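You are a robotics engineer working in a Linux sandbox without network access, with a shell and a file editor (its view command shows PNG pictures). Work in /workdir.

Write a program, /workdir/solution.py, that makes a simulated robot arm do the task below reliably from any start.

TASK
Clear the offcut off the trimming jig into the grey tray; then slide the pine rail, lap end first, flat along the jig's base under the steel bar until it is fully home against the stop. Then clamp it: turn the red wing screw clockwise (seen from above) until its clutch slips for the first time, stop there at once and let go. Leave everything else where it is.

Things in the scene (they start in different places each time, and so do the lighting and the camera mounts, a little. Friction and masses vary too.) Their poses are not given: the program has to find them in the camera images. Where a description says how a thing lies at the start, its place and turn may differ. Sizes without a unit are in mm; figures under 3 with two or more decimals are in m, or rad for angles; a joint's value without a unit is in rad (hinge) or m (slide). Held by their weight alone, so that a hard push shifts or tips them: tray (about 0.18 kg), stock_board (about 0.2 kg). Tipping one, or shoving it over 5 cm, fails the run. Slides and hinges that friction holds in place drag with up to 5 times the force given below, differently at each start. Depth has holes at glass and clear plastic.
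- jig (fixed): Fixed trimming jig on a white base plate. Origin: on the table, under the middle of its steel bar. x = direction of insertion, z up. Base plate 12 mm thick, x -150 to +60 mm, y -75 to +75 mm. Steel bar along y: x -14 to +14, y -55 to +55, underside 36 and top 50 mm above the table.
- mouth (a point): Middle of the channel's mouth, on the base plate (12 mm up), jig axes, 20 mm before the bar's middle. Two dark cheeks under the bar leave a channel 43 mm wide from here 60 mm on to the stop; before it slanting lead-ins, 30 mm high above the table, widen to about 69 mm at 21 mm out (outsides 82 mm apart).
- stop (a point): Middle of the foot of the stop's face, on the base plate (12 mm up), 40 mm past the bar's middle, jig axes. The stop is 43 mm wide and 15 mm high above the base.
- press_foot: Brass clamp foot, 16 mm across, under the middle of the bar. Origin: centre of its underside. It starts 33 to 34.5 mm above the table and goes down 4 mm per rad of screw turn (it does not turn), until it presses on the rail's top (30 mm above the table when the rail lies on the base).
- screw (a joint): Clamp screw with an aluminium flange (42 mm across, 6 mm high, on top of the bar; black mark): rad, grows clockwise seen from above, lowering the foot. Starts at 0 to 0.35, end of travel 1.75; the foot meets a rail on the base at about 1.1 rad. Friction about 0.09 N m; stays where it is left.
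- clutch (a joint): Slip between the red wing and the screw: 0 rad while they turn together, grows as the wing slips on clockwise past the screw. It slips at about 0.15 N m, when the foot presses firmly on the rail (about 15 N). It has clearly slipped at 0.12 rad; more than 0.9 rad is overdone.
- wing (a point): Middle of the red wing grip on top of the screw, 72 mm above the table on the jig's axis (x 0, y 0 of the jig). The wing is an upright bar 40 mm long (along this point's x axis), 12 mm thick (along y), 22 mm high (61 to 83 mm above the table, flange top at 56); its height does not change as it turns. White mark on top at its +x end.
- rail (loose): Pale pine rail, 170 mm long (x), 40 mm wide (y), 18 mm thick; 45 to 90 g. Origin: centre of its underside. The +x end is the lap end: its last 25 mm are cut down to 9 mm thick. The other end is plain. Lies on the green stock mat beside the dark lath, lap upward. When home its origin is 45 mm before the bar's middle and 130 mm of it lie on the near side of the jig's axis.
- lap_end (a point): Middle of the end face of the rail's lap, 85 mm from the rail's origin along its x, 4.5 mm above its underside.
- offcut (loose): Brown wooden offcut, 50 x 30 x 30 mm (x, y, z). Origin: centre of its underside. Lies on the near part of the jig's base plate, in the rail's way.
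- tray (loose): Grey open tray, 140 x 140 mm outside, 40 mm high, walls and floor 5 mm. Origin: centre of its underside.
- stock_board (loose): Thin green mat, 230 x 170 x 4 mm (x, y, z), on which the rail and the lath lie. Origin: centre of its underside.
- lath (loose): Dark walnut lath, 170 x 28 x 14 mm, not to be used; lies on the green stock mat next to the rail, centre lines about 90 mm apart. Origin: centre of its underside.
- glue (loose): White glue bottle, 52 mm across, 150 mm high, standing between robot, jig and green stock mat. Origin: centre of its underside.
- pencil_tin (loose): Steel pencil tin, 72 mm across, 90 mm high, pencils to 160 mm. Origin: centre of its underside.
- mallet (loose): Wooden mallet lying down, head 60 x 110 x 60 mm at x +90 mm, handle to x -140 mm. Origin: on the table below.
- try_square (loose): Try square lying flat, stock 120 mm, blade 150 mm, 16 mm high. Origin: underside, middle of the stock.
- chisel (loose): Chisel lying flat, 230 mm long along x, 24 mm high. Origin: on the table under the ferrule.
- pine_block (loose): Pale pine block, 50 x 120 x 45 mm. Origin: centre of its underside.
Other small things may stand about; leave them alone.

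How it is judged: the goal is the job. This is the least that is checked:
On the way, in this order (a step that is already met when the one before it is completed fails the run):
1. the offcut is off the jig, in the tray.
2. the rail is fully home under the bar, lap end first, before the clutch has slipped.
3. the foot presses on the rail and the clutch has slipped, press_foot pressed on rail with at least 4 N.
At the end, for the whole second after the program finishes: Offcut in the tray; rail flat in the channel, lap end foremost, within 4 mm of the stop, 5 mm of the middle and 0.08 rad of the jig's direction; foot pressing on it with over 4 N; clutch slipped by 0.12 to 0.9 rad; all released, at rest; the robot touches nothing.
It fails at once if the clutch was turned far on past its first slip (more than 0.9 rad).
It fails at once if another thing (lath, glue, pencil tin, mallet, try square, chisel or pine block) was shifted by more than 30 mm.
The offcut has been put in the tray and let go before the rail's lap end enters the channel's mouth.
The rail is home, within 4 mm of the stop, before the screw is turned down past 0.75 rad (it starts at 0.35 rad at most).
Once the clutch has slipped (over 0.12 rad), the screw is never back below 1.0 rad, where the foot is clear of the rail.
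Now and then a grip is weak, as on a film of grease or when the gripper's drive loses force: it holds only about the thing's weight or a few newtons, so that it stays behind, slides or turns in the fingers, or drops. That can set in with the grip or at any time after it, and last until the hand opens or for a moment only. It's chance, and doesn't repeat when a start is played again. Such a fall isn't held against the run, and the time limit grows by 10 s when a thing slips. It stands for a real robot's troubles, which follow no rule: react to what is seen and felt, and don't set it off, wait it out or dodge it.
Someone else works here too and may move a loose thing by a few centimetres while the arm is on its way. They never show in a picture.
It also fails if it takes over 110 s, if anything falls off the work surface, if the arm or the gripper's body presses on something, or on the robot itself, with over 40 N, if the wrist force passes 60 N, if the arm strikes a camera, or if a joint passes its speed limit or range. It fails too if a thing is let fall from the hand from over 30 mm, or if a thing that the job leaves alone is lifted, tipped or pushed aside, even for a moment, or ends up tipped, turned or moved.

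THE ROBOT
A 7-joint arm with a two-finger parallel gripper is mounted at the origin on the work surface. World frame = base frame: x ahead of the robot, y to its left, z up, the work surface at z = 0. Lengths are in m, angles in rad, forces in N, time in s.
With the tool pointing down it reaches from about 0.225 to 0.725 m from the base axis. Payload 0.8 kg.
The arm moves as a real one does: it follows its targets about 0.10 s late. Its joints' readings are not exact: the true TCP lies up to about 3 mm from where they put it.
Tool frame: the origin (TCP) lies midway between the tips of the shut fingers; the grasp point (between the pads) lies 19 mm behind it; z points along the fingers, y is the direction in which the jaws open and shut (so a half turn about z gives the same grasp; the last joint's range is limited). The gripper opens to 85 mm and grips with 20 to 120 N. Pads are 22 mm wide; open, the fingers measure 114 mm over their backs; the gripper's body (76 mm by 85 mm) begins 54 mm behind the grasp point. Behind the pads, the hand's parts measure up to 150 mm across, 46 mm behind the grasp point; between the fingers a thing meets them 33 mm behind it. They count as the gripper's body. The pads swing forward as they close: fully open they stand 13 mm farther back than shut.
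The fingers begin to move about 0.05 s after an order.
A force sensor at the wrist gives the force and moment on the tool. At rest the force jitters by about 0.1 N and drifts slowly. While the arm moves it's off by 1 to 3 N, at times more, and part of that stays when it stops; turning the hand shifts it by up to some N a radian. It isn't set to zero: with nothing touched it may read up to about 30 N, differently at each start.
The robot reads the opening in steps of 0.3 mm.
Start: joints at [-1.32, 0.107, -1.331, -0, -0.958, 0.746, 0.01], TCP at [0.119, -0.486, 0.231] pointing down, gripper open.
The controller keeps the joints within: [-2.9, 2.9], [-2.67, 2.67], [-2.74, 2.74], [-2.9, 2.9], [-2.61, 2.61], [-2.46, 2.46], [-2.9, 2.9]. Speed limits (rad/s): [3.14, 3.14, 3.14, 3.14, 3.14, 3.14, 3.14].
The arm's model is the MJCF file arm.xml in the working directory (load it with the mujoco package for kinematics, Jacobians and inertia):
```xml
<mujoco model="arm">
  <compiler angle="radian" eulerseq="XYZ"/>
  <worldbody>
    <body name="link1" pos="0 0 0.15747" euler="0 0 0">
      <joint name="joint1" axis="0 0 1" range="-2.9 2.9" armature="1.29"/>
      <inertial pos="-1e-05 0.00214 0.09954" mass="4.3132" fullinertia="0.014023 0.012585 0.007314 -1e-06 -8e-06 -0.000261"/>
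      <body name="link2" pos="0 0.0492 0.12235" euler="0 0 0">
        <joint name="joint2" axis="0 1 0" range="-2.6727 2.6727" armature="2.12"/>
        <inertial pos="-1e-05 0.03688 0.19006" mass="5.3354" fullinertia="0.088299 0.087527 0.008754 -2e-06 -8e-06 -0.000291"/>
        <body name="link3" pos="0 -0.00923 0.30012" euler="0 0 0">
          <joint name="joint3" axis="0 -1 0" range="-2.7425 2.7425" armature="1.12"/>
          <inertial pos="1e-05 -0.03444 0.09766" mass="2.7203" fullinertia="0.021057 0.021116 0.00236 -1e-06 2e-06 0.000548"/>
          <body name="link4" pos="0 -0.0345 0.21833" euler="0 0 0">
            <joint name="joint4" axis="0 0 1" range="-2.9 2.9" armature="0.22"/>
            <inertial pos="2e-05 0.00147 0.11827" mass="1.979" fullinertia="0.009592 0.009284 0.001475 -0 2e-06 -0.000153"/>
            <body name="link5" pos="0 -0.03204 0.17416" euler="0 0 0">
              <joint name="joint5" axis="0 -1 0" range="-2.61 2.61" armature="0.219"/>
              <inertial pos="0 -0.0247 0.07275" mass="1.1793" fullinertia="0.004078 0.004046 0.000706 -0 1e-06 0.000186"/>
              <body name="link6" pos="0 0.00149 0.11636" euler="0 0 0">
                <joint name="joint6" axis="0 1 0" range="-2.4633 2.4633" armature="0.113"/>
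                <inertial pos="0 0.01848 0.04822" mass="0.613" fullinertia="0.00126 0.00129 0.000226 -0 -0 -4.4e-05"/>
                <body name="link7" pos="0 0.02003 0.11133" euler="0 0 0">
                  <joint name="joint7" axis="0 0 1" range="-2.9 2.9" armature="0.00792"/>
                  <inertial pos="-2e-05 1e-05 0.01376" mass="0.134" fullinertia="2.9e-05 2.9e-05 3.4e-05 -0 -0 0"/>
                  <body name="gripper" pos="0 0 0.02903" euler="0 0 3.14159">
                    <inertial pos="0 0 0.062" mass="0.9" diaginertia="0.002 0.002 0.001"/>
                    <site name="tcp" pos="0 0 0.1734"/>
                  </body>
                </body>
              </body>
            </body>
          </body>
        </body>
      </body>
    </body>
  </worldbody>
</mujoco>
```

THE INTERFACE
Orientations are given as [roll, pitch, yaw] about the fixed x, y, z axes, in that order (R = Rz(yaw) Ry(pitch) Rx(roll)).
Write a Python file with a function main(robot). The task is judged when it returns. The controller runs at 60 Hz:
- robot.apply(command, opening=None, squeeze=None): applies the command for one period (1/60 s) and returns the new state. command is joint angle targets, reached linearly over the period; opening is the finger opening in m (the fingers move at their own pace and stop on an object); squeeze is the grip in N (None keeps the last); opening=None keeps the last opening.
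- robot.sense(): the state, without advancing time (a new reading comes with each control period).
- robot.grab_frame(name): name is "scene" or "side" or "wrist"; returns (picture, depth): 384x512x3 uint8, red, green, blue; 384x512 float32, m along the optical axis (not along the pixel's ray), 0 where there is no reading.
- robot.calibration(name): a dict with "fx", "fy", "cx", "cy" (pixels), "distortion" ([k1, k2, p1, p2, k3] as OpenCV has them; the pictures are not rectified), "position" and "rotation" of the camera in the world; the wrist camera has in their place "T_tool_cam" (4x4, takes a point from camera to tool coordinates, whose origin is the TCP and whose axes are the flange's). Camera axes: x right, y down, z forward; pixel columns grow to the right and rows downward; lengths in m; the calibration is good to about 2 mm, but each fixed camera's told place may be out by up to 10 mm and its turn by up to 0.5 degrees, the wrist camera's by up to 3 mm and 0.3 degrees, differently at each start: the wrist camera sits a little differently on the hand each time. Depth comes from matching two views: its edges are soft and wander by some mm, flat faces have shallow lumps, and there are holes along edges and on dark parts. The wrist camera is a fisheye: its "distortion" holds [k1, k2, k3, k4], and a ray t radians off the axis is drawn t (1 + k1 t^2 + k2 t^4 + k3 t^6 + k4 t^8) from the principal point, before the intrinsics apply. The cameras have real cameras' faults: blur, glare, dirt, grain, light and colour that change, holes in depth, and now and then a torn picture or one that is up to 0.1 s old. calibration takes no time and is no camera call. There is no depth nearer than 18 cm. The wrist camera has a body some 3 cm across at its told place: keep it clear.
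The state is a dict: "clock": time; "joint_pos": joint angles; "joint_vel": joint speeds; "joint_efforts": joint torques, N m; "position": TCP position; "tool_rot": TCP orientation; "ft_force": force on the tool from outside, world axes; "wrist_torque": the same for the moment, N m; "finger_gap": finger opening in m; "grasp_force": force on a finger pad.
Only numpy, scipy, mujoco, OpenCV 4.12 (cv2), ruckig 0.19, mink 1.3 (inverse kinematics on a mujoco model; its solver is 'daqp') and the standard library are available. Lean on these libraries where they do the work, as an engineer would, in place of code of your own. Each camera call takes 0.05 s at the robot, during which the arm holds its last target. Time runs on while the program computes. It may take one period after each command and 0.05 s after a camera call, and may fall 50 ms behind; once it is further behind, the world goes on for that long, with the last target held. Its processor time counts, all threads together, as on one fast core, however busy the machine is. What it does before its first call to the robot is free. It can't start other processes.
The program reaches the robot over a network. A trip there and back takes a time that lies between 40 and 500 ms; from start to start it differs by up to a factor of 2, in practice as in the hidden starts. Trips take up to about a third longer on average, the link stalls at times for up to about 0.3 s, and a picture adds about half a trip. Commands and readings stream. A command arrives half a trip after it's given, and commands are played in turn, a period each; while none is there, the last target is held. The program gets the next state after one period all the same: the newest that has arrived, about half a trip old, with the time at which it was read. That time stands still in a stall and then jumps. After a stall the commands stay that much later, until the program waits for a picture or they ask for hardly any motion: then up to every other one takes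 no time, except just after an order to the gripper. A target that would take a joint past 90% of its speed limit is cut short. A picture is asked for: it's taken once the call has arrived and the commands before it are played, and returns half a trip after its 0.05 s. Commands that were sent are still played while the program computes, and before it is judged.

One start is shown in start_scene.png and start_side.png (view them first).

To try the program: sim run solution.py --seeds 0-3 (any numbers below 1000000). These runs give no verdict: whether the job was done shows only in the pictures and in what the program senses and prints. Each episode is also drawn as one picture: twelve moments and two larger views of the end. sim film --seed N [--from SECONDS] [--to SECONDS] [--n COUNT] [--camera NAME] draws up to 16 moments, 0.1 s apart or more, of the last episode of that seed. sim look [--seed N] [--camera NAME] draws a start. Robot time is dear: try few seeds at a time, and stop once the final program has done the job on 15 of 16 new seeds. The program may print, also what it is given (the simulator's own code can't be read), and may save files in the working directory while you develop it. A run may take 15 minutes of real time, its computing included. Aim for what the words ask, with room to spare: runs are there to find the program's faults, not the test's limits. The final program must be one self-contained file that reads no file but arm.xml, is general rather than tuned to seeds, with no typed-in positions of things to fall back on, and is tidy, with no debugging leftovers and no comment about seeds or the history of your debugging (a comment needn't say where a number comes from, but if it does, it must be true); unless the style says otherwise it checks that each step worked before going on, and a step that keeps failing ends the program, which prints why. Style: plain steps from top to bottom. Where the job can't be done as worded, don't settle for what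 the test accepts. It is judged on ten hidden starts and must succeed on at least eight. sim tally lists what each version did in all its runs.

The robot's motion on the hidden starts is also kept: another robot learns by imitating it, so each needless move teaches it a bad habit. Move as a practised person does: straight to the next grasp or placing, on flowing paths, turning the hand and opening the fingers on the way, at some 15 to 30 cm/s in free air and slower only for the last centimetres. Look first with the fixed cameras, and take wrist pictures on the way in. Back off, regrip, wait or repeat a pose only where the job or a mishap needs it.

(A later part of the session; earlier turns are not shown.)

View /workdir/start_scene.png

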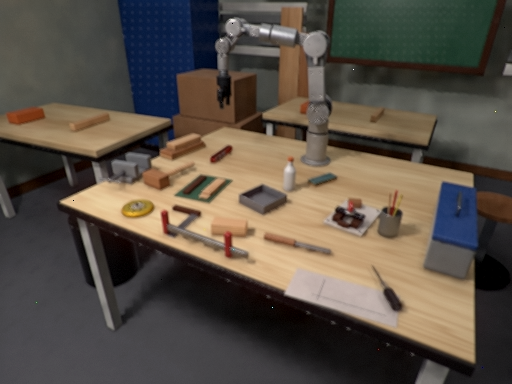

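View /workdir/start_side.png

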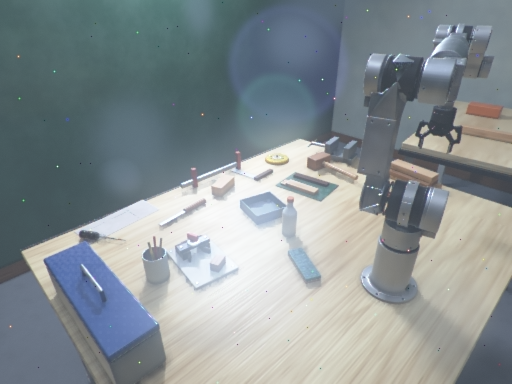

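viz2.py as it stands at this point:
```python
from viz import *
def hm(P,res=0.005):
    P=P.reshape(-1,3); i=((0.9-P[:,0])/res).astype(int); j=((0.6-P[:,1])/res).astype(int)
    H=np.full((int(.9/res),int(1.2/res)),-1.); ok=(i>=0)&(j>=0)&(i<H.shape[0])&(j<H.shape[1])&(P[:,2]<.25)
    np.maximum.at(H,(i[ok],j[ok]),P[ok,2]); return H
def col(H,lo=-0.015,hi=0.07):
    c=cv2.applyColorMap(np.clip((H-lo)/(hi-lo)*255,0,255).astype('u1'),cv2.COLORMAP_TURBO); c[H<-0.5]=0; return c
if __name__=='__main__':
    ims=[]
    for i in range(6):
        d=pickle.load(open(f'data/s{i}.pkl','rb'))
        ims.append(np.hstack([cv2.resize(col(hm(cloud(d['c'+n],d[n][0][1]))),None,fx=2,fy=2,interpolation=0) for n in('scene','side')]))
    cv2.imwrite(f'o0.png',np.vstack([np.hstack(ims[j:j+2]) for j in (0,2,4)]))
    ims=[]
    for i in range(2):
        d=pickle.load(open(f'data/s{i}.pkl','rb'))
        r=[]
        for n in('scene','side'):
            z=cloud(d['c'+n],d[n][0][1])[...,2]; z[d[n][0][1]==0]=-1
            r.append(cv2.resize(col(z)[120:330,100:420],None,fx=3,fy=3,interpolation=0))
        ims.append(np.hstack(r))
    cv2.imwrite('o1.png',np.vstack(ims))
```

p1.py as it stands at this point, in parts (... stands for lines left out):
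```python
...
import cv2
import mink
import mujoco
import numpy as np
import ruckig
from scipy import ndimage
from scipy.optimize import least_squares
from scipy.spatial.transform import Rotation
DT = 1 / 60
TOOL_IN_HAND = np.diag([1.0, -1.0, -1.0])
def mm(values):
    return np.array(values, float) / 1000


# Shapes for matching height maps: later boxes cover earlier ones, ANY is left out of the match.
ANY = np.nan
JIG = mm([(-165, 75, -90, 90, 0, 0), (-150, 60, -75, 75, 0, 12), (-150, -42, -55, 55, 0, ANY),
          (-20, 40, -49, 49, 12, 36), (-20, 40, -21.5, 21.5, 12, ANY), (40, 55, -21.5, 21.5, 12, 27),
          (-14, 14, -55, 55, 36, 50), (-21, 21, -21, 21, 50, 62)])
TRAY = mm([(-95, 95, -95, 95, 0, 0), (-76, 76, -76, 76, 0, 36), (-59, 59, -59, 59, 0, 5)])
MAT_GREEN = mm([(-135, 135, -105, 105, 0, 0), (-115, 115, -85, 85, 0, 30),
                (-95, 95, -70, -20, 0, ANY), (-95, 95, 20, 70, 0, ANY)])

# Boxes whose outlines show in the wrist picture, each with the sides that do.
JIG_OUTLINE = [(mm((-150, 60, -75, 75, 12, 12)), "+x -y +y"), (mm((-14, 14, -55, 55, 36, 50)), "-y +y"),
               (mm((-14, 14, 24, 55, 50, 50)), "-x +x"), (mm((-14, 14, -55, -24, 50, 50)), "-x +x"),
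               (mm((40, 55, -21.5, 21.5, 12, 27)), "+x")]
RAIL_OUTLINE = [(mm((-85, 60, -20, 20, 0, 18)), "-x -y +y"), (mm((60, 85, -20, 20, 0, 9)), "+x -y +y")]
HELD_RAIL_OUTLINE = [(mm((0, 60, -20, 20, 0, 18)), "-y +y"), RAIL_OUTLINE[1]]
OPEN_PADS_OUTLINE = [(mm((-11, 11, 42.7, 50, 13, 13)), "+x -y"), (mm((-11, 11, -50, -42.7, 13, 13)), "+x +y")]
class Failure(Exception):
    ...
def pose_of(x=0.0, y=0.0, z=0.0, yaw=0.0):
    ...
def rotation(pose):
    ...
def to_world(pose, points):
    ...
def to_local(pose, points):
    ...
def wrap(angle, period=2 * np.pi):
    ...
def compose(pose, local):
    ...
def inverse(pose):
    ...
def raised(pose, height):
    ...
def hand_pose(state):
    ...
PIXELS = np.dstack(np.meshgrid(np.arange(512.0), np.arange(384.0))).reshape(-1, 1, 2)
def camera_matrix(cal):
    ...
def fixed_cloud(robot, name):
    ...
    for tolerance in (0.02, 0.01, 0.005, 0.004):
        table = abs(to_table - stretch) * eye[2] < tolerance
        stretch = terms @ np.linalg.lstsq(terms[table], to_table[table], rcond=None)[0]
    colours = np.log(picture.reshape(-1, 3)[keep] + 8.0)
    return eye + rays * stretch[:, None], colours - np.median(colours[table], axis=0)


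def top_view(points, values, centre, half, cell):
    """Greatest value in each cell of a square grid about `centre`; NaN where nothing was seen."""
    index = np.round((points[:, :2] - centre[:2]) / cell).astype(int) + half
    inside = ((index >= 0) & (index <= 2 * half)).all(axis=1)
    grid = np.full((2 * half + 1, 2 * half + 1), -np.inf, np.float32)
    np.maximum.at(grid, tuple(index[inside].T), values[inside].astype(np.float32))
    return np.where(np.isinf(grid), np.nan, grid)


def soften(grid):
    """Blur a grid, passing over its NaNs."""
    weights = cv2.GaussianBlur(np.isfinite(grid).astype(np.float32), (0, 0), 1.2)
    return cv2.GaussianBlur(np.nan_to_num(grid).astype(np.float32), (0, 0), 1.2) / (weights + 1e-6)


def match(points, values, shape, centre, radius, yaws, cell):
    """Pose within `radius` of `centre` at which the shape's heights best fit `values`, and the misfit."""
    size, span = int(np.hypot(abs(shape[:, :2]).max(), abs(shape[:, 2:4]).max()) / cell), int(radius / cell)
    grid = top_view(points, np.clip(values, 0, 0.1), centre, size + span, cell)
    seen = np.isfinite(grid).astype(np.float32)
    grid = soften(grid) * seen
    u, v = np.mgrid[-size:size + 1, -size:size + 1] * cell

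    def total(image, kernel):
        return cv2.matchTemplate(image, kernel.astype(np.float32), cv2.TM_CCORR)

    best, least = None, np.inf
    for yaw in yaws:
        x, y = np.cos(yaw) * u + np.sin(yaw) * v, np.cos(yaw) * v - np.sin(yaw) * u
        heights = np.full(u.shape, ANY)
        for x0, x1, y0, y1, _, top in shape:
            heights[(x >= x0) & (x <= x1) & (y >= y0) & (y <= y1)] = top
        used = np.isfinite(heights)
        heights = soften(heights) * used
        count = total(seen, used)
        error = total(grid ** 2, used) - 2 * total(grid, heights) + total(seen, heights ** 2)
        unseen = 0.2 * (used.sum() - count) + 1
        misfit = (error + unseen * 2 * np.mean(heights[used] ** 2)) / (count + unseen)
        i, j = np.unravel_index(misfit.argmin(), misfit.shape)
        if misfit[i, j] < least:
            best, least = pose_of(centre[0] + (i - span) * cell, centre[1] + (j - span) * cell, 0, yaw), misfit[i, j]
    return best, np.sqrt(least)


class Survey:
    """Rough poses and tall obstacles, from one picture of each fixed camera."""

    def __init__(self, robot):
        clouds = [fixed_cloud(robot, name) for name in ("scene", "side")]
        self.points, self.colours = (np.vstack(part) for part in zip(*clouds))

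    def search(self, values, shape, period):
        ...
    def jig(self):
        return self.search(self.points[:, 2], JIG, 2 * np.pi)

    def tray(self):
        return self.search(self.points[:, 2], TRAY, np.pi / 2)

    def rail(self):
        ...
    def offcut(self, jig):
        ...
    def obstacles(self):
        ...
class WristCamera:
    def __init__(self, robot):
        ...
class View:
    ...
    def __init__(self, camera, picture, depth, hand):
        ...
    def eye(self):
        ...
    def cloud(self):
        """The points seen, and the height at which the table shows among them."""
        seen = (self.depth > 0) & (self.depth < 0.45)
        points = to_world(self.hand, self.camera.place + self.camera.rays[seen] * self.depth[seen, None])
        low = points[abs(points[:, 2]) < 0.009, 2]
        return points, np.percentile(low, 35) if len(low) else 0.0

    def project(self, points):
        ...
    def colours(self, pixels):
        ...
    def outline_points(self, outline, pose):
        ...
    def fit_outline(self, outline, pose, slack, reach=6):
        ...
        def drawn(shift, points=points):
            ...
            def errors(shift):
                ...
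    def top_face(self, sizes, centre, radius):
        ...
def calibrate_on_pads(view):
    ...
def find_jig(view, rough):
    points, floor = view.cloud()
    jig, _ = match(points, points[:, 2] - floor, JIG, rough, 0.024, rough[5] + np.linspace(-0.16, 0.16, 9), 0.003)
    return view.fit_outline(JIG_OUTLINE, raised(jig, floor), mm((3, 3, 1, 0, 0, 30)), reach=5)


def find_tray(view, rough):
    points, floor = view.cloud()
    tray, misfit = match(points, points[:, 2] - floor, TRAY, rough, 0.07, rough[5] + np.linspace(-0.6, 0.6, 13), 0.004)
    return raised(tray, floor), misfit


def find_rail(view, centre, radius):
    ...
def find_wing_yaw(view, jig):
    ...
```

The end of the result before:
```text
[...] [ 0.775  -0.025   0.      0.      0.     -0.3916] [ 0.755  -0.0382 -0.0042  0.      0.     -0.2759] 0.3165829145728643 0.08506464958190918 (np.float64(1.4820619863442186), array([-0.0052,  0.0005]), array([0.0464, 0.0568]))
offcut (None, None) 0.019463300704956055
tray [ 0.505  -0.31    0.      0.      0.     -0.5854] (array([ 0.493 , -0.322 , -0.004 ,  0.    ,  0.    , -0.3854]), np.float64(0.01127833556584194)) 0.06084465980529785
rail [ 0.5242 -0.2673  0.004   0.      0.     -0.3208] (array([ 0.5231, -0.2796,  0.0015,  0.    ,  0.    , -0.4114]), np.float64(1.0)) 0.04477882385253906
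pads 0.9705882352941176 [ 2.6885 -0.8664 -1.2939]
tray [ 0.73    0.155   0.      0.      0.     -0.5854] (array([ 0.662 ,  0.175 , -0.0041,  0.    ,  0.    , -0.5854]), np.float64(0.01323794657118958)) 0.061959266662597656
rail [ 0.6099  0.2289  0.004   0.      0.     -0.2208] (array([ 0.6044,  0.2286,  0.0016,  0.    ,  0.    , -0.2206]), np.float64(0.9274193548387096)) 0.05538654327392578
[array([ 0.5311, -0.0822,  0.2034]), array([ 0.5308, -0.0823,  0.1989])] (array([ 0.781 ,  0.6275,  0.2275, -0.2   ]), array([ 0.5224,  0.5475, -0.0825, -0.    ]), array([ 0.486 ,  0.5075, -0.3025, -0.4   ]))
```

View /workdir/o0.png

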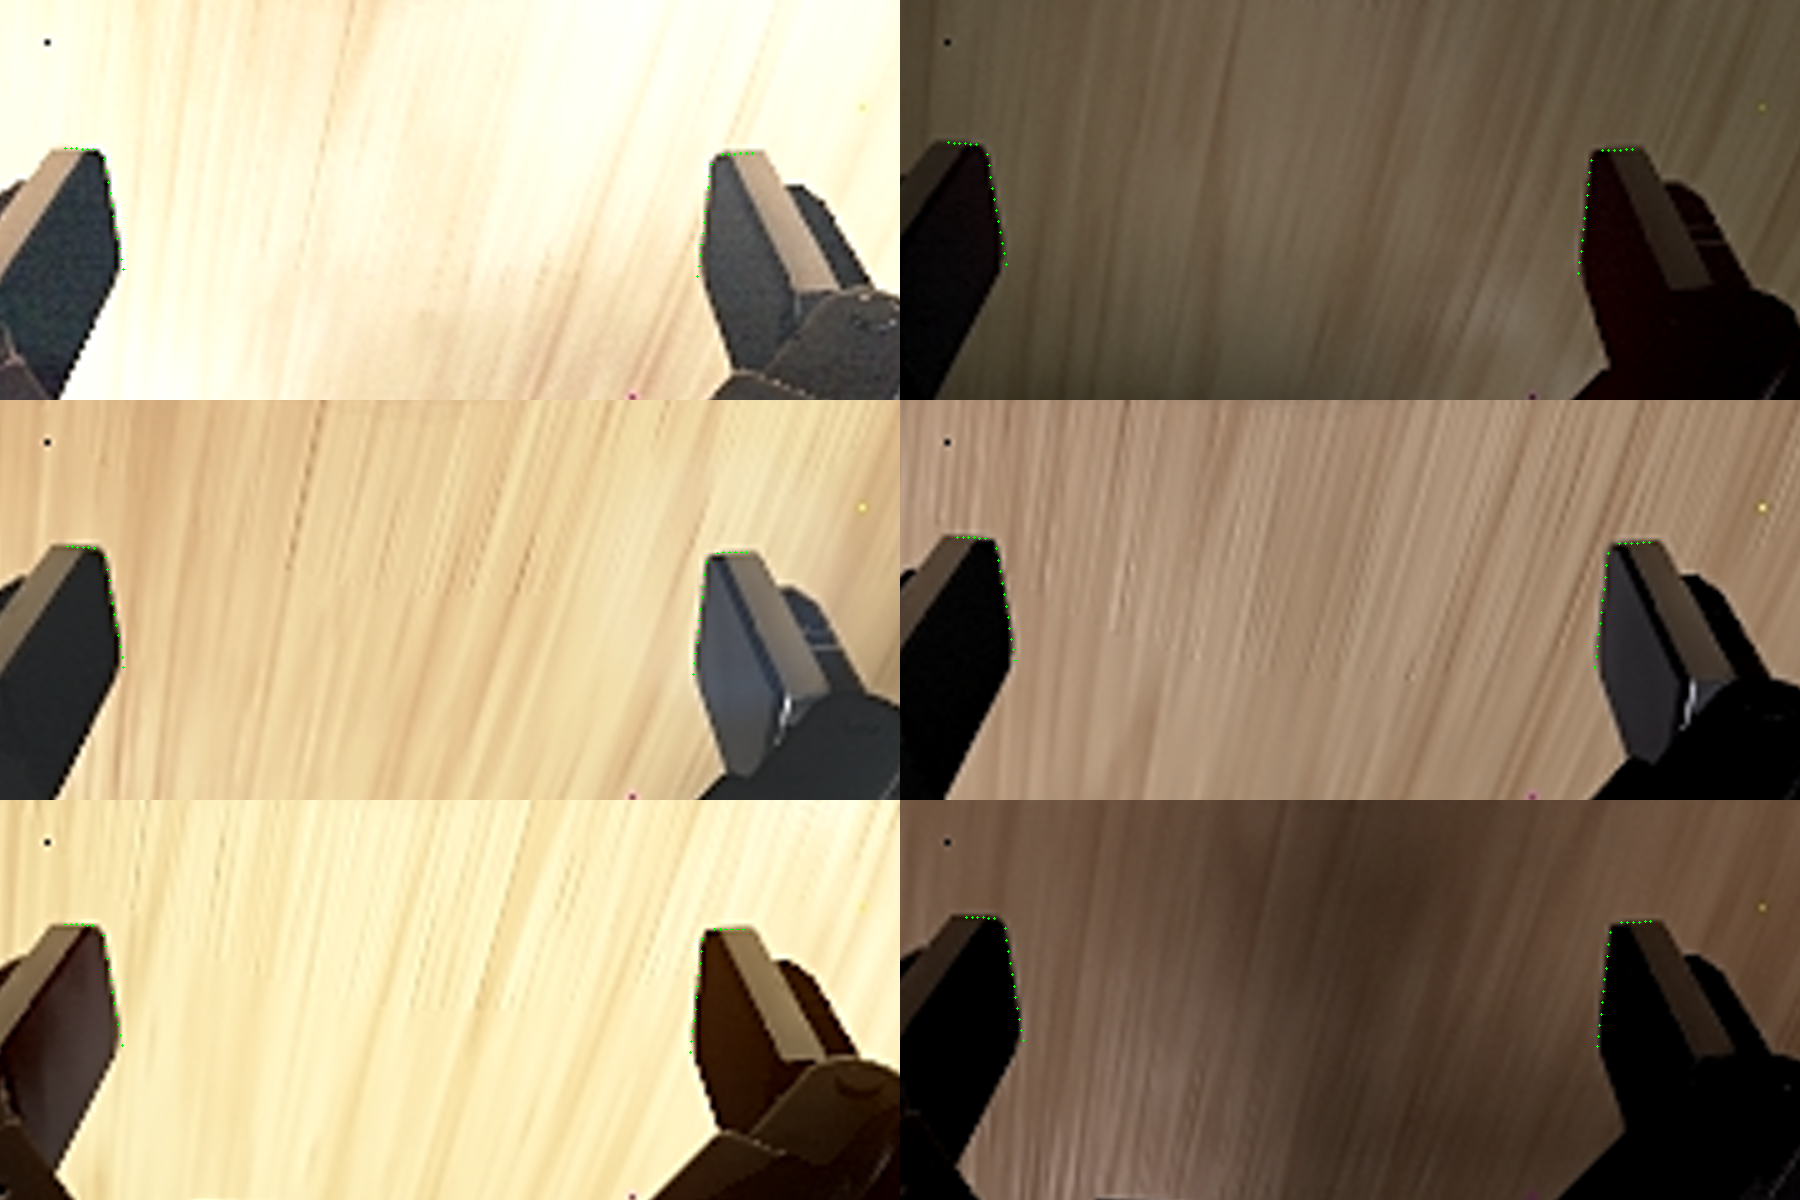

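```bash
cd /workdir; cat > t2.py <<'E'
from p1 import *
import pickle
from viz2 import col
class Fake:
    def __init__(s,d): s.d=d
    def grab_frame(s,n): return s.d[n][0]
    def calibration(s,n): return s.d['c'+n]
ims=[]
for i in (0,1,2,8):
    d=pickle.load(open(f'data/s{i}.pkl','rb')); S=Survey(Fake(d)); r=[]
    for cell in (.01,.005):
        g=top_view(S.points,np.clip(S.points[:,2],0,.1),pose_of(.5),int(.45/cell),cell)
        for a in (g,np.where(np.isnan(g),np.nan,soften(g))): r.append(cv2.resize(col(np.nan_to_num(a,nan=-1),0,.08)[::-1,::-1],(450,450),interpolation=0)[:330])
    ims.append(np.hstack(r))
cv2.imwrite('o0.png',np.vstack(ims))
E
python t2.py
```

View /workdir/o0.png

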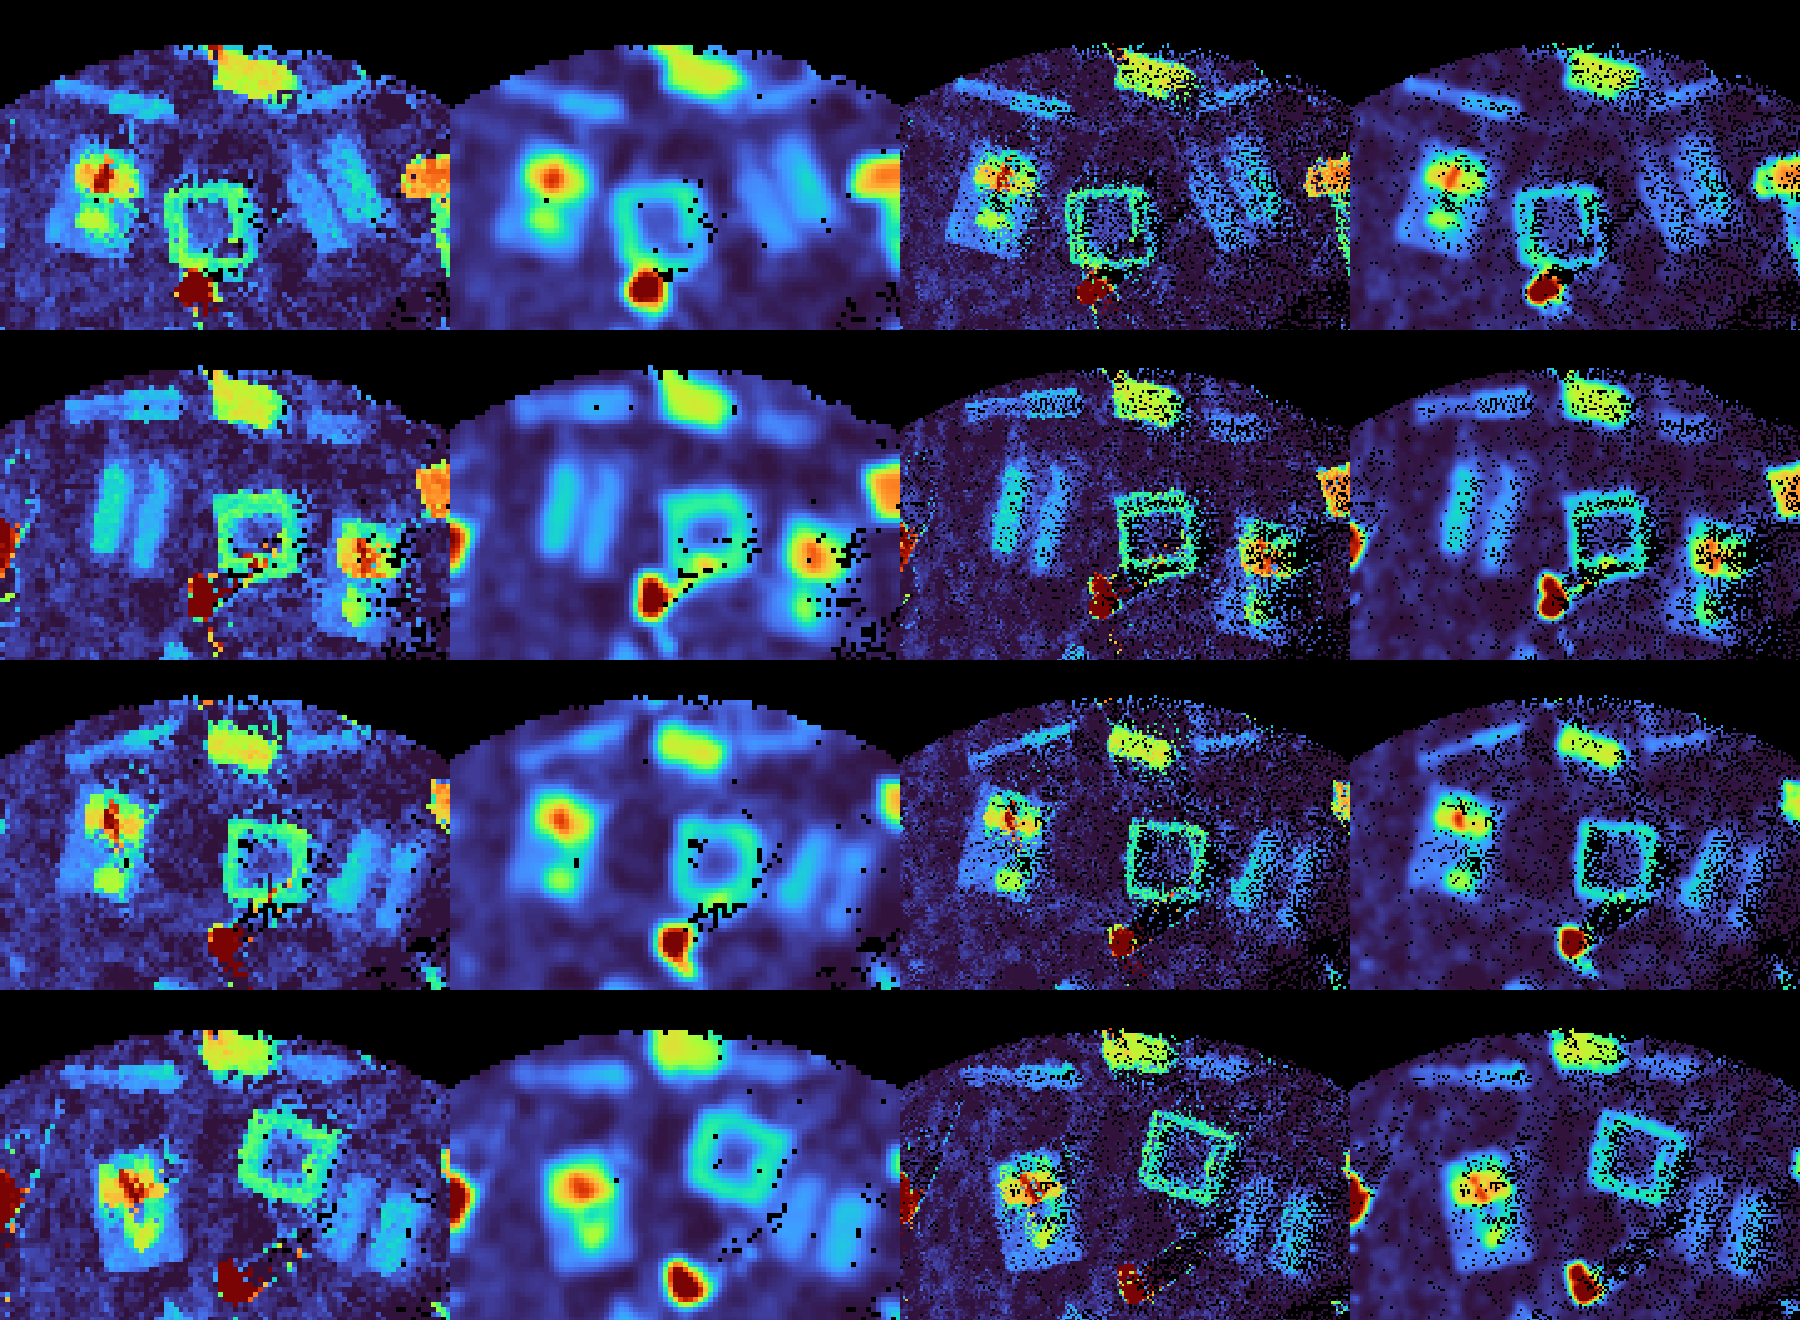

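```bash
cd /workdir; python - <<'E'
s=open('p1.py').read()
a=s.index('def top_view'); b=s.index('class Survey')
s=s[:a]+'''def top_view(points, values, centre, half, cell):
    """Mean value in each cell of a square grid about `centre`; NaN where nothing was seen."""
    size = 2 * half + 1
    index = np.round((points[:, :2] - centre[:2]) / cell).astype(int) + half
    inside = ((index >= 0) & (index < size)).all(axis=1)
    flat = index[inside] @ [size, 1]
    sums, counts = np.bincount(flat, values[inside], size * size), np.bincount(flat, minlength=size * size)
    return (sums / np.where(counts > 0, counts, np.nan)).reshape(size, size).astype(np.float32)


def soften(grid):
    """Blur a grid, passing over its NaNs, which become 0."""
    known = np.isfinite(grid).astype(np.float32)
    blurred = cv2.GaussianBlur(np.nan_to_num(grid).astype(np.float32), (0, 0), 0.8)
    return known * blurred / (cv2.GaussianBlur(known, (0, 0), 0.8) + 1e-6)


def match(points, values, shape, centre, radius, yaws, cell):
    """Pose within `radius` of `centre` at which the shape's heights best fit `values`, and a score up to 1."""
    size, span = int(np.hypot(abs(shape[:, :2]).max(), abs(shape[:, 2:4]).max()) / cell), int(radius / cell)
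    grid = top_view(points, values, centre, size + span, cell)
    seen, grid = np.isfinite(grid).astype(np.float32), soften(grid)
    u, v = np.mgrid[-size:size + 1, -size:size + 1] * cell

    def total(image, kernel):
        return cv2.matchTemplate(image, kernel.astype(np.float32), cv2.TM_CCORR)

    best, best_score = None, -np.inf
    for yaw in yaws:
        x, y = np.cos(yaw) * u + np.sin(yaw) * v, np.cos(yaw) * v - np.sin(yaw) * u
        heights = np.full(u.shape, ANY)
        for x0, x1, y0, y1, _, top in shape:
            heights[(x >= x0) & (x <= x1) & (y >= y0) & (y <= y1)] = top
        used, heights = np.isfinite(heights), soften(heights)
        count = total(seen, used) + 1e-3
        sum_seen, sum_shape = total(grid, used), total(seen, heights)
        covariance = total(grid, heights) - sum_seen * sum_shape / count
        variances = total(grid ** 2, used) + total(seen, heights ** 2) - (sum_seen ** 2 + sum_shape ** 2) / count
        score = 2 * covariance / (variances + 0.003 ** 2 * used.sum()) * np.minimum(count / used.sum() / 0.6, 1)
        i, j = np.unravel_index(score.argmax(), score.shape)
        if score[i, j] > best_score:
            best = pose_of(centre[0] + (i - span) * cell, centre[1] + (j - span) * cell, 0, yaw)
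            best_score = score[i, j]
    return best, best_score


'''+s[b:]
s=s.replace("(-95, 95, -95, 95, 0, 0), (-76, 76, -76, 76, 0, 36), (-59, 59, -59, 59, 0, 5)","(-90, 90, -90, 90, 0, 0), (-74, 74, -74, 74, 0, 24), (-61, 61, -61, 61, 0, 5)")
s=s.replace("self.search(self.points[:, 2], TRAY","self.search(np.minimum(self.points[:, 2], 0.04), TRAY")
s=s.replace("self.search(self.points[:, 2], JIG","self.search(self.points[:, 2], JIG_AND_OFFCUT")
s=s.replace("TRAY = mm","JIG_AND_OFFCUT = np.r_[JIG, mm([(-150, -42, -55, 55, 0, 14), (-125, -70, -30, 30, 12, 24), (14, 40, -21, 21, 0, 24)])]\nTRAY = mm")
s=s.replace("match(points, points[:, 2] - floor, TRAY","match(points, np.minimum(points[:, 2] - floor, 0.04), TRAY")
open('p1.py','w').write(s)
E
sed -i '/^def overlay/,$d' t1.py; OPENBLAS_NUM_THREADS=1 python t1.py | grep -v '^  *pads'
```

```text
0 [ 0.595   0.245  -0.2416] 0.8462 [0.495  0.02   0.0646] 0.4497 [ 0.5745 -0.2626  0.3292] 0.6050 [-0.0894  0.0032] 627 0.11 0.29
1 [ 0.495  -0.29   -0.2416] 0.8013 [ 0.54   -0.07    0.0646] 0.5240 [ 0.6099  0.2289 -0.2208] 0.7191 [-0.111  0.01 ] 648 0.10 0.30
2 [ 0.63    0.225  -0.2416] 0.8431 [ 0.545  -0.085  -0.1354] 0.5684 [ 0.5263 -0.2631 -0.3708] 0.5582 [-0.118  -0.0194] 560 0.09 0.30
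3 [ 0.54   -0.235   0.1084] 0.8480 [0.62   0.015  0.2646] 0.5961 [ 0.5208  0.2973 -0.3208] 0.8263 [-0.106   0.0117] 640 0.09 0.29
4 [ 0.55   -0.265  -0.2416] 0.8309 [ 0.62   -0.03   -0.2354] 0.5407 [ 0.5882  0.3049 -0.0708] 0.5890 [-0.086  -0.0156] 629 0.10 0.29
5 [ 0.54   -0.275  -0.2416] 0.8280 [0.62   0.015  0.0646] 0.5275 [ 0.5758  0.2273 -0.3208] 0.8020 [-0.105   0.0108] 646 0.09 0.27
6 [ 0.48    0.185  -0.1416] 0.8474 [0.655  0.01   0.1646] 0.6522 [ 0.577  -0.2007  0.1792] 0.6944 [-0.0873  0.0047] 618 0.10 0.28
7 [ 0.525  -0.34   -0.3416] 0.7854 [ 0.595  -0.02   -0.2354] 0.4866 [0.5017 0.1682 0.3792] 0.7254 [-0.0922  0.0011] 619 0.10 0.28
8 [0.55   0.185  0.2084] 0.8602 [ 0.615  -0.13   -0.3354] 0.5641 [ 0.4708 -0.3527 -0.3208] 0.4954 [-0.0914  0.0045] 669 0.10 0.28
9 [ 0.575  -0.21    0.2584] 0.7981 [0.635  0.03   0.2646] 0.6146 [0.5748 0.2938 0.2292] 0.6298 [-0.0889  0.0036] 645 0.09 0.29
10 [ 0.575  -0.245  -0.0916] 0.8326 [ 0.605  -0.015   0.2146] 0.5939 [ 0.5191  0.19   -0.0208] 0.7352 [-0.108   0.0173] 628 0.09 0.29
11 [ 0.51    0.15   -0.2916] 0.8543 [ 0.515  -0.125   0.0646] 0.3999 [ 0.4712 -0.2984 -0.6208] 0.3797 [-0.0945  0.0046] 659 0.10 0.30
pads 1.0 [ 3.0765  2.0825 -1.8056]
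[ 0.595   0.245   0.      0.      0.     -0.2416] [ 0.6133  0.2415 -0.0052  0.      0.     -0.286 ] 0.914572864321608 0.10517168045043945 (np.float64(0.30452836631923086), array([ 0.0008, -0.0001]), array([0.0159, 0.0388]))
[ 0.595   0.245   0.      0.      0.     -0.2416] [ 0.6119  0.2422 -0.0055  0.      0.     -0.2861] 0.7989949748743719 0.1165931224822998 (np.float64(0.2683637368029568), array([-0.0015, -0.0018]), array([0.015 , 0.0357]))
offcut (array([0.5308, 0.2635, 0.039 , 0.    , 0.    , 1.1903]), array([0.05, 0.03])) 0.0265352725982666
tray [0.495  0.02   0.     0.     0.     0.0646] (array([ 0.519 ,  0.028 , -0.0054,  0.    ,  0.    ,  0.0646]), np.float64(0.8129413669553409)) 0.08518695831298828
rail [ 0.5745 -0.2576  0.004   0.      0.      0.3292] (array([ 0.6144, -0.2595, -0.    ,  0.    ,  0.    ,  0.4533]), np.float64(1.0)) 0.06888818740844727
pads 1.0 [ 3.576   1.607  -0.1622]
[ 0.63    0.225   0.      0.      0.     -0.2416] [ 0.622   0.2211 -0.0048  0.      0.     -0.2432] 0.9547738693467337 0.10964393615722656 (np.float64(0.5833710163573533), array([-0.0004,  0.    ]), array([0.0147, 0.0375]))
[ 0.63    0.225   0.      0.      0.     -0.2416] [ 0.6207  0.2215 -0.0051  0.      0.     -0.2436] 0.9045226130653267 0.11547422409057617 (np.float64(0.5270439253124044), array([-0.0016, -0.0014]), array([0.0154, 0.0387]))
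offcut (array([0.4999, 0.2249, 0.0391, 0.    , 0.    , 1.5153]), array([0.05, 0.03])) 0.026004791259765625
tray [ 0.55   -0.085   0.      0.      0.     -0.1354] (array([ 0.554 , -0.101 , -0.004 ,  0.    ,  0.    , -0.1354]), np.float64(0.7596115241315607)) 0.08588314056396484
rail [ 0.5263 -0.2631  0.004   0.      0.     -0.3708] (array([ 0.523 , -0.2796,  0.0009,  0.    ,  0.    , -0.4116]), np.float64(1.0)) 0.05221986770629883
pads 0.9705882352941176 [ 2.6885 -0.8664 -1.2939]
tray [ 0.53   -0.07    0.      0.      0.      0.2646] (array([ 0.534 , -0.066 , -0.0041,  0.    ,  0.    ,  0.0646]), np.float64(0.7961783416134973)) 0.08530426025390625
rail [ 0.6099  0.2289  0.004   0.      0.     -0.2208] (array([ 0.6044,  0.2286,  0.001 ,  0.    ,  0.    , -0.2207]), np.float64(0.9838709677419355)) 0.053130149841308594
[array([ 0.5311, -0.0822,  0.2034]), array([ 0.5308, -0.0823,  0.1989])] (array([ 0.781 ,  0.6275,  0.2275, -0.2   ]), array([ 0.5224,  0.5475, -0.0825, -0.    ]), array([ 0.486 ,  0.5075, -0.3025, -0.4   ]))
```

```bash
cd /workdir; python - <<'E'
s=open('p1.py').read()
s=s.replace("JIG, rough, 0.024,","JIG, rough, 0.036,").replace("self.depth < 0.45","self.depth < 0.6")
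open('p1.py','w').write(s)
E
cat > p2.py <<'E'


# ---------------------------------------------------------------- moving

HAND = mm([(-20, 20, -58, 58, 0, 500), (-45, 45, -75, 75, 45, 500), (55, 100, -35, 15, 120, 500)])
HAND_AND_OFFCUT = np.r_[HAND, mm([(-28, 28, -28, 28, -15, 500)])]
HAND_AND_RAIL = np.r_[HAND, mm([(-65, 110, -20, 20, -5, 500)])]
CARRY_HEIGHT = 0.075
TURN_LENGTH = 0.17  # A radian of turning takes as long as this many metres of travel.


def intrusion(poses, shape, columns, margin):
    """How far, in sum, the upright columns reach into the shape and its margin at these poses."""
    offset = columns[None] - poses[:, None, :3]
    cos, sin = np.cos(poses[:, 5:]), np.sin(poses[:, 5:])
    x, y, z = cos * offset[..., 0] + sin * offset[..., 1], cos * offset[..., 1] - sin * offset[..., 0], offset[..., 2]
    depths = [np.minimum.reduce([x - x0, x1 - x, y - y0, y1 - y, z - z0]) for x0, x1, y0, y1, z0, _ in shape]
    return np.maximum(np.max(depths, axis=(0, 2), initial=-1) + margin, 0).sum()


def within_wrist_range(pose):
    """The same pose with its yaw counted the way the last joint turns."""
    bearing = np.arctan2(pose[1], pose[0])
    turn = wrap(pose[5] - bearing)
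    if abs(turn) > 2.8 or not 0.2 < np.hypot(*pose[:2]) < 0.75:
        raise Failure(f"the hand cannot reach {np.round(pose, 2)}")
    return np.r_[pose[:5], bearing + turn]


class Arm:
    def __init__(self, robot):
        model = mujoco.MjModel.from_xml_path("arm.xml")
        self.joints = mink.Configuration(model)
        self.tcp_task = mink.FrameTask("tcp", "site", position_cost=1.0, orientation_cost=0.3, lm_damping=1e-3)
        self.posture_task = mink.PostureTask(model, cost=np.array([0, 0, 0, 0.01, 0.003, 0.003, 0]))
        self.robot = robot
        self.states = [robot.sense()]
        self.joints.update(np.array(self.state["joint_pos"]))
        self.posture_task.set_target_from_configuration(self.joints)
        self.pose = hand_pose(self.state)
        self.camera = WristCamera(robot)
        self.obstacles = np.zeros((0, 3))
        self.opening, self.squeeze = 0.085, 40.0
        self.tare()

    @property
    def state(self):
        return self.states[-1]

    def mean(self, key, count):
        return np.mean([state[key] for state in self.states[-count:]], axis=0)

    def tare(self):
        self.force_zero, self.torque_zero = self.mean("ft_force", 6), self.mean("wrist_torque", 6)

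    def force(self):
        return self.mean("ft_force", 2) - self.force_zero

    def twist(self):
        """Moment that resists turning the hand clockwise."""
        return (self.mean("wrist_torque", 4) - self.torque_zero)[2]

    def stalled(self):
        return len(self.states) > 5 and self.states[-5]["clock"] == self.state["clock"]

    def step(self, pose):
        turn = mink.SO3.from_matrix(rotation(pose) @ TOOL_IN_HAND)
        self.tcp_task.set_target(mink.SE3.from_rotation_and_translation(turn, pose[:3]))
        for _ in range(2):
            speeds = mink.solve_ik(self.joints, [self.tcp_task, self.posture_task], DT, "daqp", damping=1e-8)
            self.joints.integrate_inplace(speeds, DT)
        self.pose = np.array(pose)
        self.states.append(self.robot.apply(self.joints.q.copy(), self.opening, self.squeeze))

    def hold(self, seconds, until=lambda: False):
        for _ in range(round(seconds / DT)):
            self.step(self.pose)
            if until():
                return True
        return False

    def move(self, *waypoints, speed=0.28, slow=(0, 0), rounding=0.012, until=None, steer=None):
        """Flow through the waypoints, covering the last slow[0] metres at the speed slow[1].

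        Stops early when `until()` holds and then returns the hand's measured pose at that moment.
        `steer()` gives a shift of the path for each period.
        """
        corners = np.vstack([self.pose, *waypoints])
        legs = np.diff(corners, axis=0)
        lengths = np.maximum(np.linalg.norm(legs[:, :3], axis=1), TURN_LENGTH * np.linalg.norm(legs[:, 3:], axis=1))
        marks = np.r_[0, np.cumsum(lengths + 1e-6)]
        along = np.linspace(0, marks[-1], 200)
        path = np.column_stack([np.interp(along, marks, values) for values in corners.T])
        path = np.pad(path, ((199, 199), (0, 0)), "reflect", reflect_type="odd")
        path = ndimage.gaussian_filter1d(path, min(rounding / along[1], 40), axis=0)[199:-199]

        timing, now, then = ruckig.Ruckig(1, DT), ruckig.InputParameter(1), ruckig.OutputParameter(1)
        now.max_acceleration, now.max_jerk = [0.9], [7.0]
        stages = [(marks[-1], speed, 0.0)]
        if slow[0]:
            fast = [(marks[-1] - slow[0], speed, slow[1])] if marks[-1] > slow[0] + 0.01 else []
            stages = fast + [(marks[-1], slow[1], 0.0)]
        shift, stopped_at = np.zeros(6), None
        for end, top_speed, end_speed in stages:
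            now.target_position, now.max_velocity, now.target_velocity = [end], [top_speed], [end_speed]
            result = ruckig.Result.Working
            while result == ruckig.Result.Working:
                if until and top_speed < 0.06 and self.stalled():
                    self.step(self.pose)
                    continue
                result = timing.update(now, then)
                then.pass_to_input(now)
                if steer:
                    shift += steer()
                self.step(np.array([np.interp(then.new_position[0], along, values) for values in path.T]) + shift)
                if until and stopped_at is None and until():
                    stopped_at = hand_pose(self.state)
                    stopped_at[5] = self.pose[5] + wrap(stopped_at[5] - self.pose[5])
                    now.control_interface, now.target_velocity = ruckig.ControlInterface.Velocity, [0.0]
                    result = ruckig.Result.Working
            if stopped_at is not None:
                break
        return stopped_at

    def travel(self, goal, shape=HAND, until=None):
        """Rise clear of the work and go to the goal on the shortest arc that clears the tall things."""
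        goal = within_wrist_range(goal)
        start = raised(self.pose, max(CARRY_HEIGHT - self.pose[2], 0))
        share = np.linspace(0, 1, 21)[:, None]
        line, bulge = start + share * (goal - start), np.sin(np.pi * share) ** 0.7 * (share < 1)
        heading = np.arctan2(*(goal - start)[1::-1])
        arcs = [line + bulge * pose_of(-side * np.sin(heading), side * np.cos(heading), up)
                for side in (0, 0.03, -0.03, 0.06, -0.06, 0.1, -0.1) for up in (0, 0.03, 0.06, 0.1, 0.14)]
        near = np.linalg.norm(self.obstacles[:, None, :2] - line[None, :, :2], axis=2).min(axis=1) < 0.24

        def cost(arc):
            length = np.linalg.norm(np.diff(arc[:, :3], axis=0), axis=1).sum()
            radius = np.hypot(arc[:, 0], arc[:, 1])
            out_of_reach = np.maximum(abs(radius - 0.48) - 0.23, 0).sum()
            return length + 5 * (intrusion(arc, shape, self.obstacles[near], 0.025) + out_of_reach)

        return self.move(*min(arcs, key=cost), rounding=0.018, until=until)

    def look(self):
        self.hold(0.15)
        picture, depth = self.robot.grab_frame("wrist")
        self.states.append(self.robot.sense())
        self.tare()
        return View(self.camera, picture, depth, hand_pose(self.state))

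    def holds(self, width):
        return abs(self.state["finger_gap"] - width) < 0.005

    def grip(self, width, squeeze):
        """Close the fingers; true if they end firmly on something of this width."""
        self.opening, self.squeeze = 0.0, squeeze
        firm = self.hold(1.5, until=lambda: self.mean("grasp_force", 3) > 0.7 * squeeze)
        return firm and self.holds(width)

    def release(self, room=0.02):
        gap = self.state["finger_gap"]
        self.opening = min(gap + room, 0.085)
        self.hold(1.0, until=lambda: self.state["finger_gap"] > gap + 0.003)


# ---------------------------------------------------------------- the job

def viewpoint(thing, yaw, back, height):
    return compose(pose_of(thing[0], thing[1], height, yaw), pose_of(x=-back))


def do_job(robot):
    arm = Arm(robot)
    survey = Survey(robot)
    (jig, _), (tray, _), (rail, _) = survey.jig(), survey.tray(), survey.rail()
    arm.obstacles = survey.obstacles()
    offcut = survey.offcut(jig)
    arm.travel(viewpoint(offcut, jig[5], 0.01, 0.12))
    view = arm.look()
    p0 = arm.camera.place.copy()
    print('pads', calibrate_on_pads(view), arm.camera.place - p0)
    jig, share = find_jig(view, jig)
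    wing = find_wing_yaw(view, jig)
    face, size = view.top_face([mm((50, 30))], offcut, 0.1)
    print(jig, share, wing, face)
    k = min(range(-3, 4), key=lambda k: abs(face[5] + k * np.pi / 2 - arm.pose[5]) + 0.35 * (k % 2))
    width = size[1 - k % 2]
    grasp = within_wrist_range(compose(face, pose_of(z=-0.022, yaw=k * np.pi / 2)))
    arm.opening = width + 0.026
    print('hit', arm.move(raised(grasp, 0.04), grasp, speed=0.2, slow=(0.02, 0.07), until=lambda: arm.force()[2] > 8))
    print('grip', arm.grip(width, 40))
    yaw = tray[5] + wrap(arm.pose[5] - tray[5], np.pi / 2)
    arm.travel(viewpoint(tray, yaw, 0.04, 0.11), HAND_AND_OFFCUT)
    tray, score = find_tray(arm.look(), tray)
    print(tray, score)
    spot = pose_of(tray[0], tray[1], tray[2] + 0.005 + 0.008, yaw)
    print('hit', arm.move(raised(spot, 0.05), spot, speed=0.2, slow=(0.012, 0.04), until=lambda: arm.force()[2] > 5))
    arm.release()
    arm.travel(viewpoint(rail, rail[5], 0.07, 0.12))
    arm.opening = 0.066
    rail, share = find_rail(arm.look(), rail, 0.15)
    print(rail, share)
    on_rail = pose_of(x=-0.022, z=0.002)
    grasp = within_wrist_range(compose(rail, on_rail))
    print('hit', arm.move(raised(grasp, 0.04), grasp, speed=0.2, slow=(0.02, 0.07), until=lambda: arm.force()[2] > 8))
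    print('grip', arm.grip(0.04, 50))
    entry = compose(compose(jig, pose_of(x=-0.133, z=0.012)), on_rail)
    arm.travel(raised(entry, 0.06), HAND_AND_RAIL)
    view = arm.look()
    seen, share = view.fit_outline(HELD_RAIL_OUTLINE, compose(view.hand, inverse(on_rail)), mm((5, 1, 1, 0, 30, 10)), reach=8)
    print('held', compose(inverse(view.hand), seen), share, view.fit_outline(JIG_OUTLINE, jig, mm((2, 2, 1, 0, 0, 5)), reach=4))
    touch = arm.move(raised(entry, -0.004), speed=0.2, slow=(0.01, 0.012), until=lambda: arm.force()[2] > 5)
    print('touch', touch, entry)
    arm.hold(0.5)
    if touch is not None:
        arm.move(raised(arm.pose, touch[2] + 0.0005 - arm.pose[2]))
    arm.hold(0.3)
    home = compose(arm.pose, pose_of(x=0.088))
    stop = arm.move(compose(home, pose_of(x=0.005)), speed=0.05, slow=(0.012, 0.012), until=lambda: np.linalg.norm(arm.force()) > 10)
    print('stop', stop, home)
    arm.hold(0.5)
    if stop is not None:
        arm.move(np.r_[stop[:2], arm.pose[2:]])
    arm.release()
    arm.travel(viewpoint(jig, jig[5] + wing[0], 0.025, 0.125))
    arm.opening = 0.04
    view = arm.look()
    jig, share = view.fit_outline(JIG_OUTLINE, jig, mm((2, 2, 1, 0, 0, 5)), reach=4)
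    wing = find_wing_yaw(view, jig)
    print(jig, share, wing)
    grasp = compose(jig, pose_of(z=0.066, yaw=wing[0]))
    print('hit', arm.move(raised(grasp, 0.03), grasp, speed=0.2, slow=(0.02, 0.07), until=lambda: arm.force()[2] > 8))
    arm.hold(0.4)
    print('grip', arm.grip(0.012, 40))
    arm.hold(0.4)
    print(arm.move(arm.pose + pose_of(yaw=-1.5), speed=0.6 * TURN_LENGTH, until=lambda: np.linalg.norm(arm.force()) > 30))
    arm.hold(0.4)
    arm.release()
    arm.move(raised(arm.pose, 0.03), viewpoint(jig, arm.pose[5], 0.025, 0.125))
    view = arm.look()
    jig, share = view.fit_outline(JIG_OUTLINE, jig, mm((2, 2, 1, 0, 0, 5)), reach=6)
    print(jig, share, find_wing_yaw(view, jig))


def main(robot):
    np.set_printoptions(precision=4, suppress=True)
    do_job(robot)
E
cat > tail.py <<'E'


_main = main
def main(robot):
    import pickle, time
    np.set_printoptions(precision=4, suppress=True, linewidth=200)
    log = {'steps': [], 'frames': [], 'cal': {n: robot.calibration(n) for n in ('scene', 'side', 'wrist')}}
    class R:
        def sense(s): return robot.sense()
        def calibration(s, n): return robot.calibration(n)
        def apply(s, q, o=None, sq=None):
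            st = robot.apply(q, o, sq); log['steps'].append((q, o, sq, st)); return st
        def grab_frame(s, n):
            f = robot.grab_frame(n); log['frames'].append((n, f, robot.sense(), len(log['steps']))); return f
    try: _main(R())
    finally: pickle.dump(log, open('data/log_%.5f.pkl' % log['cal']['scene']['position'][1], 'wb'))
E
cat > r.sh <<'E'
#!/bin/bash
# usage: r.sh seed...   (logged runs)
for s in "$@"; do sim run dbg.py --seeds $s | grep -v '^1 run'; mv data/log_* data/L$s.pkl; done
E
chmod +x r.sh; cat p1.py p2.py tail.py > dbg.py; ./r.sh 0 2
```

```text
seed 0: ran (34.04 s, 0.33 s of it while the program computed)
  peaks (forces smoothed over 0.04 s; joint_speed as a share of its limit): {'wrist_N': 7.93, 'joint_speed': 0.37}
  printed:
    pads 1.0 [ 0.0032  0.002  -0.0012]
    [ 0.6124  0.2412 -0.0046  0.      0.     -0.2875] 0.8844221105527639 (np.float64(0.3082984450261721), array([ 0.0002, -0.0004]), array([0.0158, 0.0365])) [0.53   0.2634 0.0395 0.     0.     1.1903]
    hit None
    grip True
    [ 0.515   0.028  -0.0046  0.      0.      0.0646] 0.7890311279581085
    hit None
    [ 0.6119 -0.2598  0.0004  0.      0.      0.4524] 1.0
    hit None
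    grip True
    held [ 0.0204 -0.0001 -0.0098  0.      0.0712  0.0034] 0.7692307692307693 (array([ 0.6124,  0.2406, -0.0059,  0.    ,  0.    , -0.2886]), np.float64(0.8190954773869347))
    touch [ 0.4615  0.2839  0.0204 -0.0052  0.0046 -0.288 ] [ 0.4637  0.2852  0.0094  0.      0.     -0.2875]
    stop None [ 0.5481  0.2602  0.0209  0.      0.     -0.2875]
    [ 0.6104  0.2406 -0.006   0.      0.     -0.2831] 0.7889447236180904 (np.float64(0.29298633403033225), array([-0.0007, -0.0013]), array([0.0148, 0.0395]))
    hit None
    grip False
    None
    [ 0.6094  0.2385 -0.0073  0.      0.     -0.2857] 0.8743718592964824 (np.float64(-1.1539613066078895), array([-0.0003,  0.0014]), array([0.0154, 0.0405]))
seed 0 drawn, picture: /workdir/pics/film_16_0.png
seed 2: ran (32.99 s, 0.28 s of it while the program computed)
  peaks (forces smoothed over 0.04 s; joint_speed as a share of its limit): {'wrist_N': 19.12, 'joint_speed': 0.52}; upsets: ['tray was moved 19 mm at 7.5 s']
  printed:
    pads 1.0 [0.0037 0.0016 0.0005]
    [ 0.6213  0.2201 -0.0047  0.      0.     -0.2439] 0.9346733668341709 (np.float64(0.5877125790837665), array([0.0002, 0.001 ]), array([0.0142, 0.0382])) [0.4994 0.2241 0.0396 0.     0.     1.494 ]
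    hit None
    grip True
    [ 0.554  -0.101  -0.0033  0.      0.     -0.1354] 0.7845230588673764
    hit None
    [ 0.5218 -0.2796  0.0014  0.      0.     -0.4108] 1.0
    hit None
    grip True
    held [ 0.022   0.001  -0.0068 -0.     -0.0314 -0.0094] 0.9423076923076923 (array([ 0.6206,  0.2199, -0.006 ,  0.    ,  0.    , -0.2432]), np.float64(0.9095477386934674))
    touch [ 0.4715  0.2579  0.0119  0.0008 -0.0011 -0.2441] [ 0.4709  0.2575  0.0093  0.      0.     -0.2439]
    stop None [ 0.5563  0.2363  0.0124  0.      0.     -0.2439]
    [ 0.6195  0.2209 -0.0054  0.      0.     -0.2439] 0.8844221105527639 (np.float64(0.5638846495029863), array([-0.0016, -0.0016]), array([0.015 , 0.0391]))
    hit None
    grip True
    None
    [ 0.6184  0.2193 -0.0051  0.      0.     -0.242 ] 0.7286432160804021 (np.float64(-0.930094620244545), array([-0.0009,  0.0018]), array([0.0145, 0.0412]))
seed 2 drawn, picture: /workdir/pics/film_17_2.png
```

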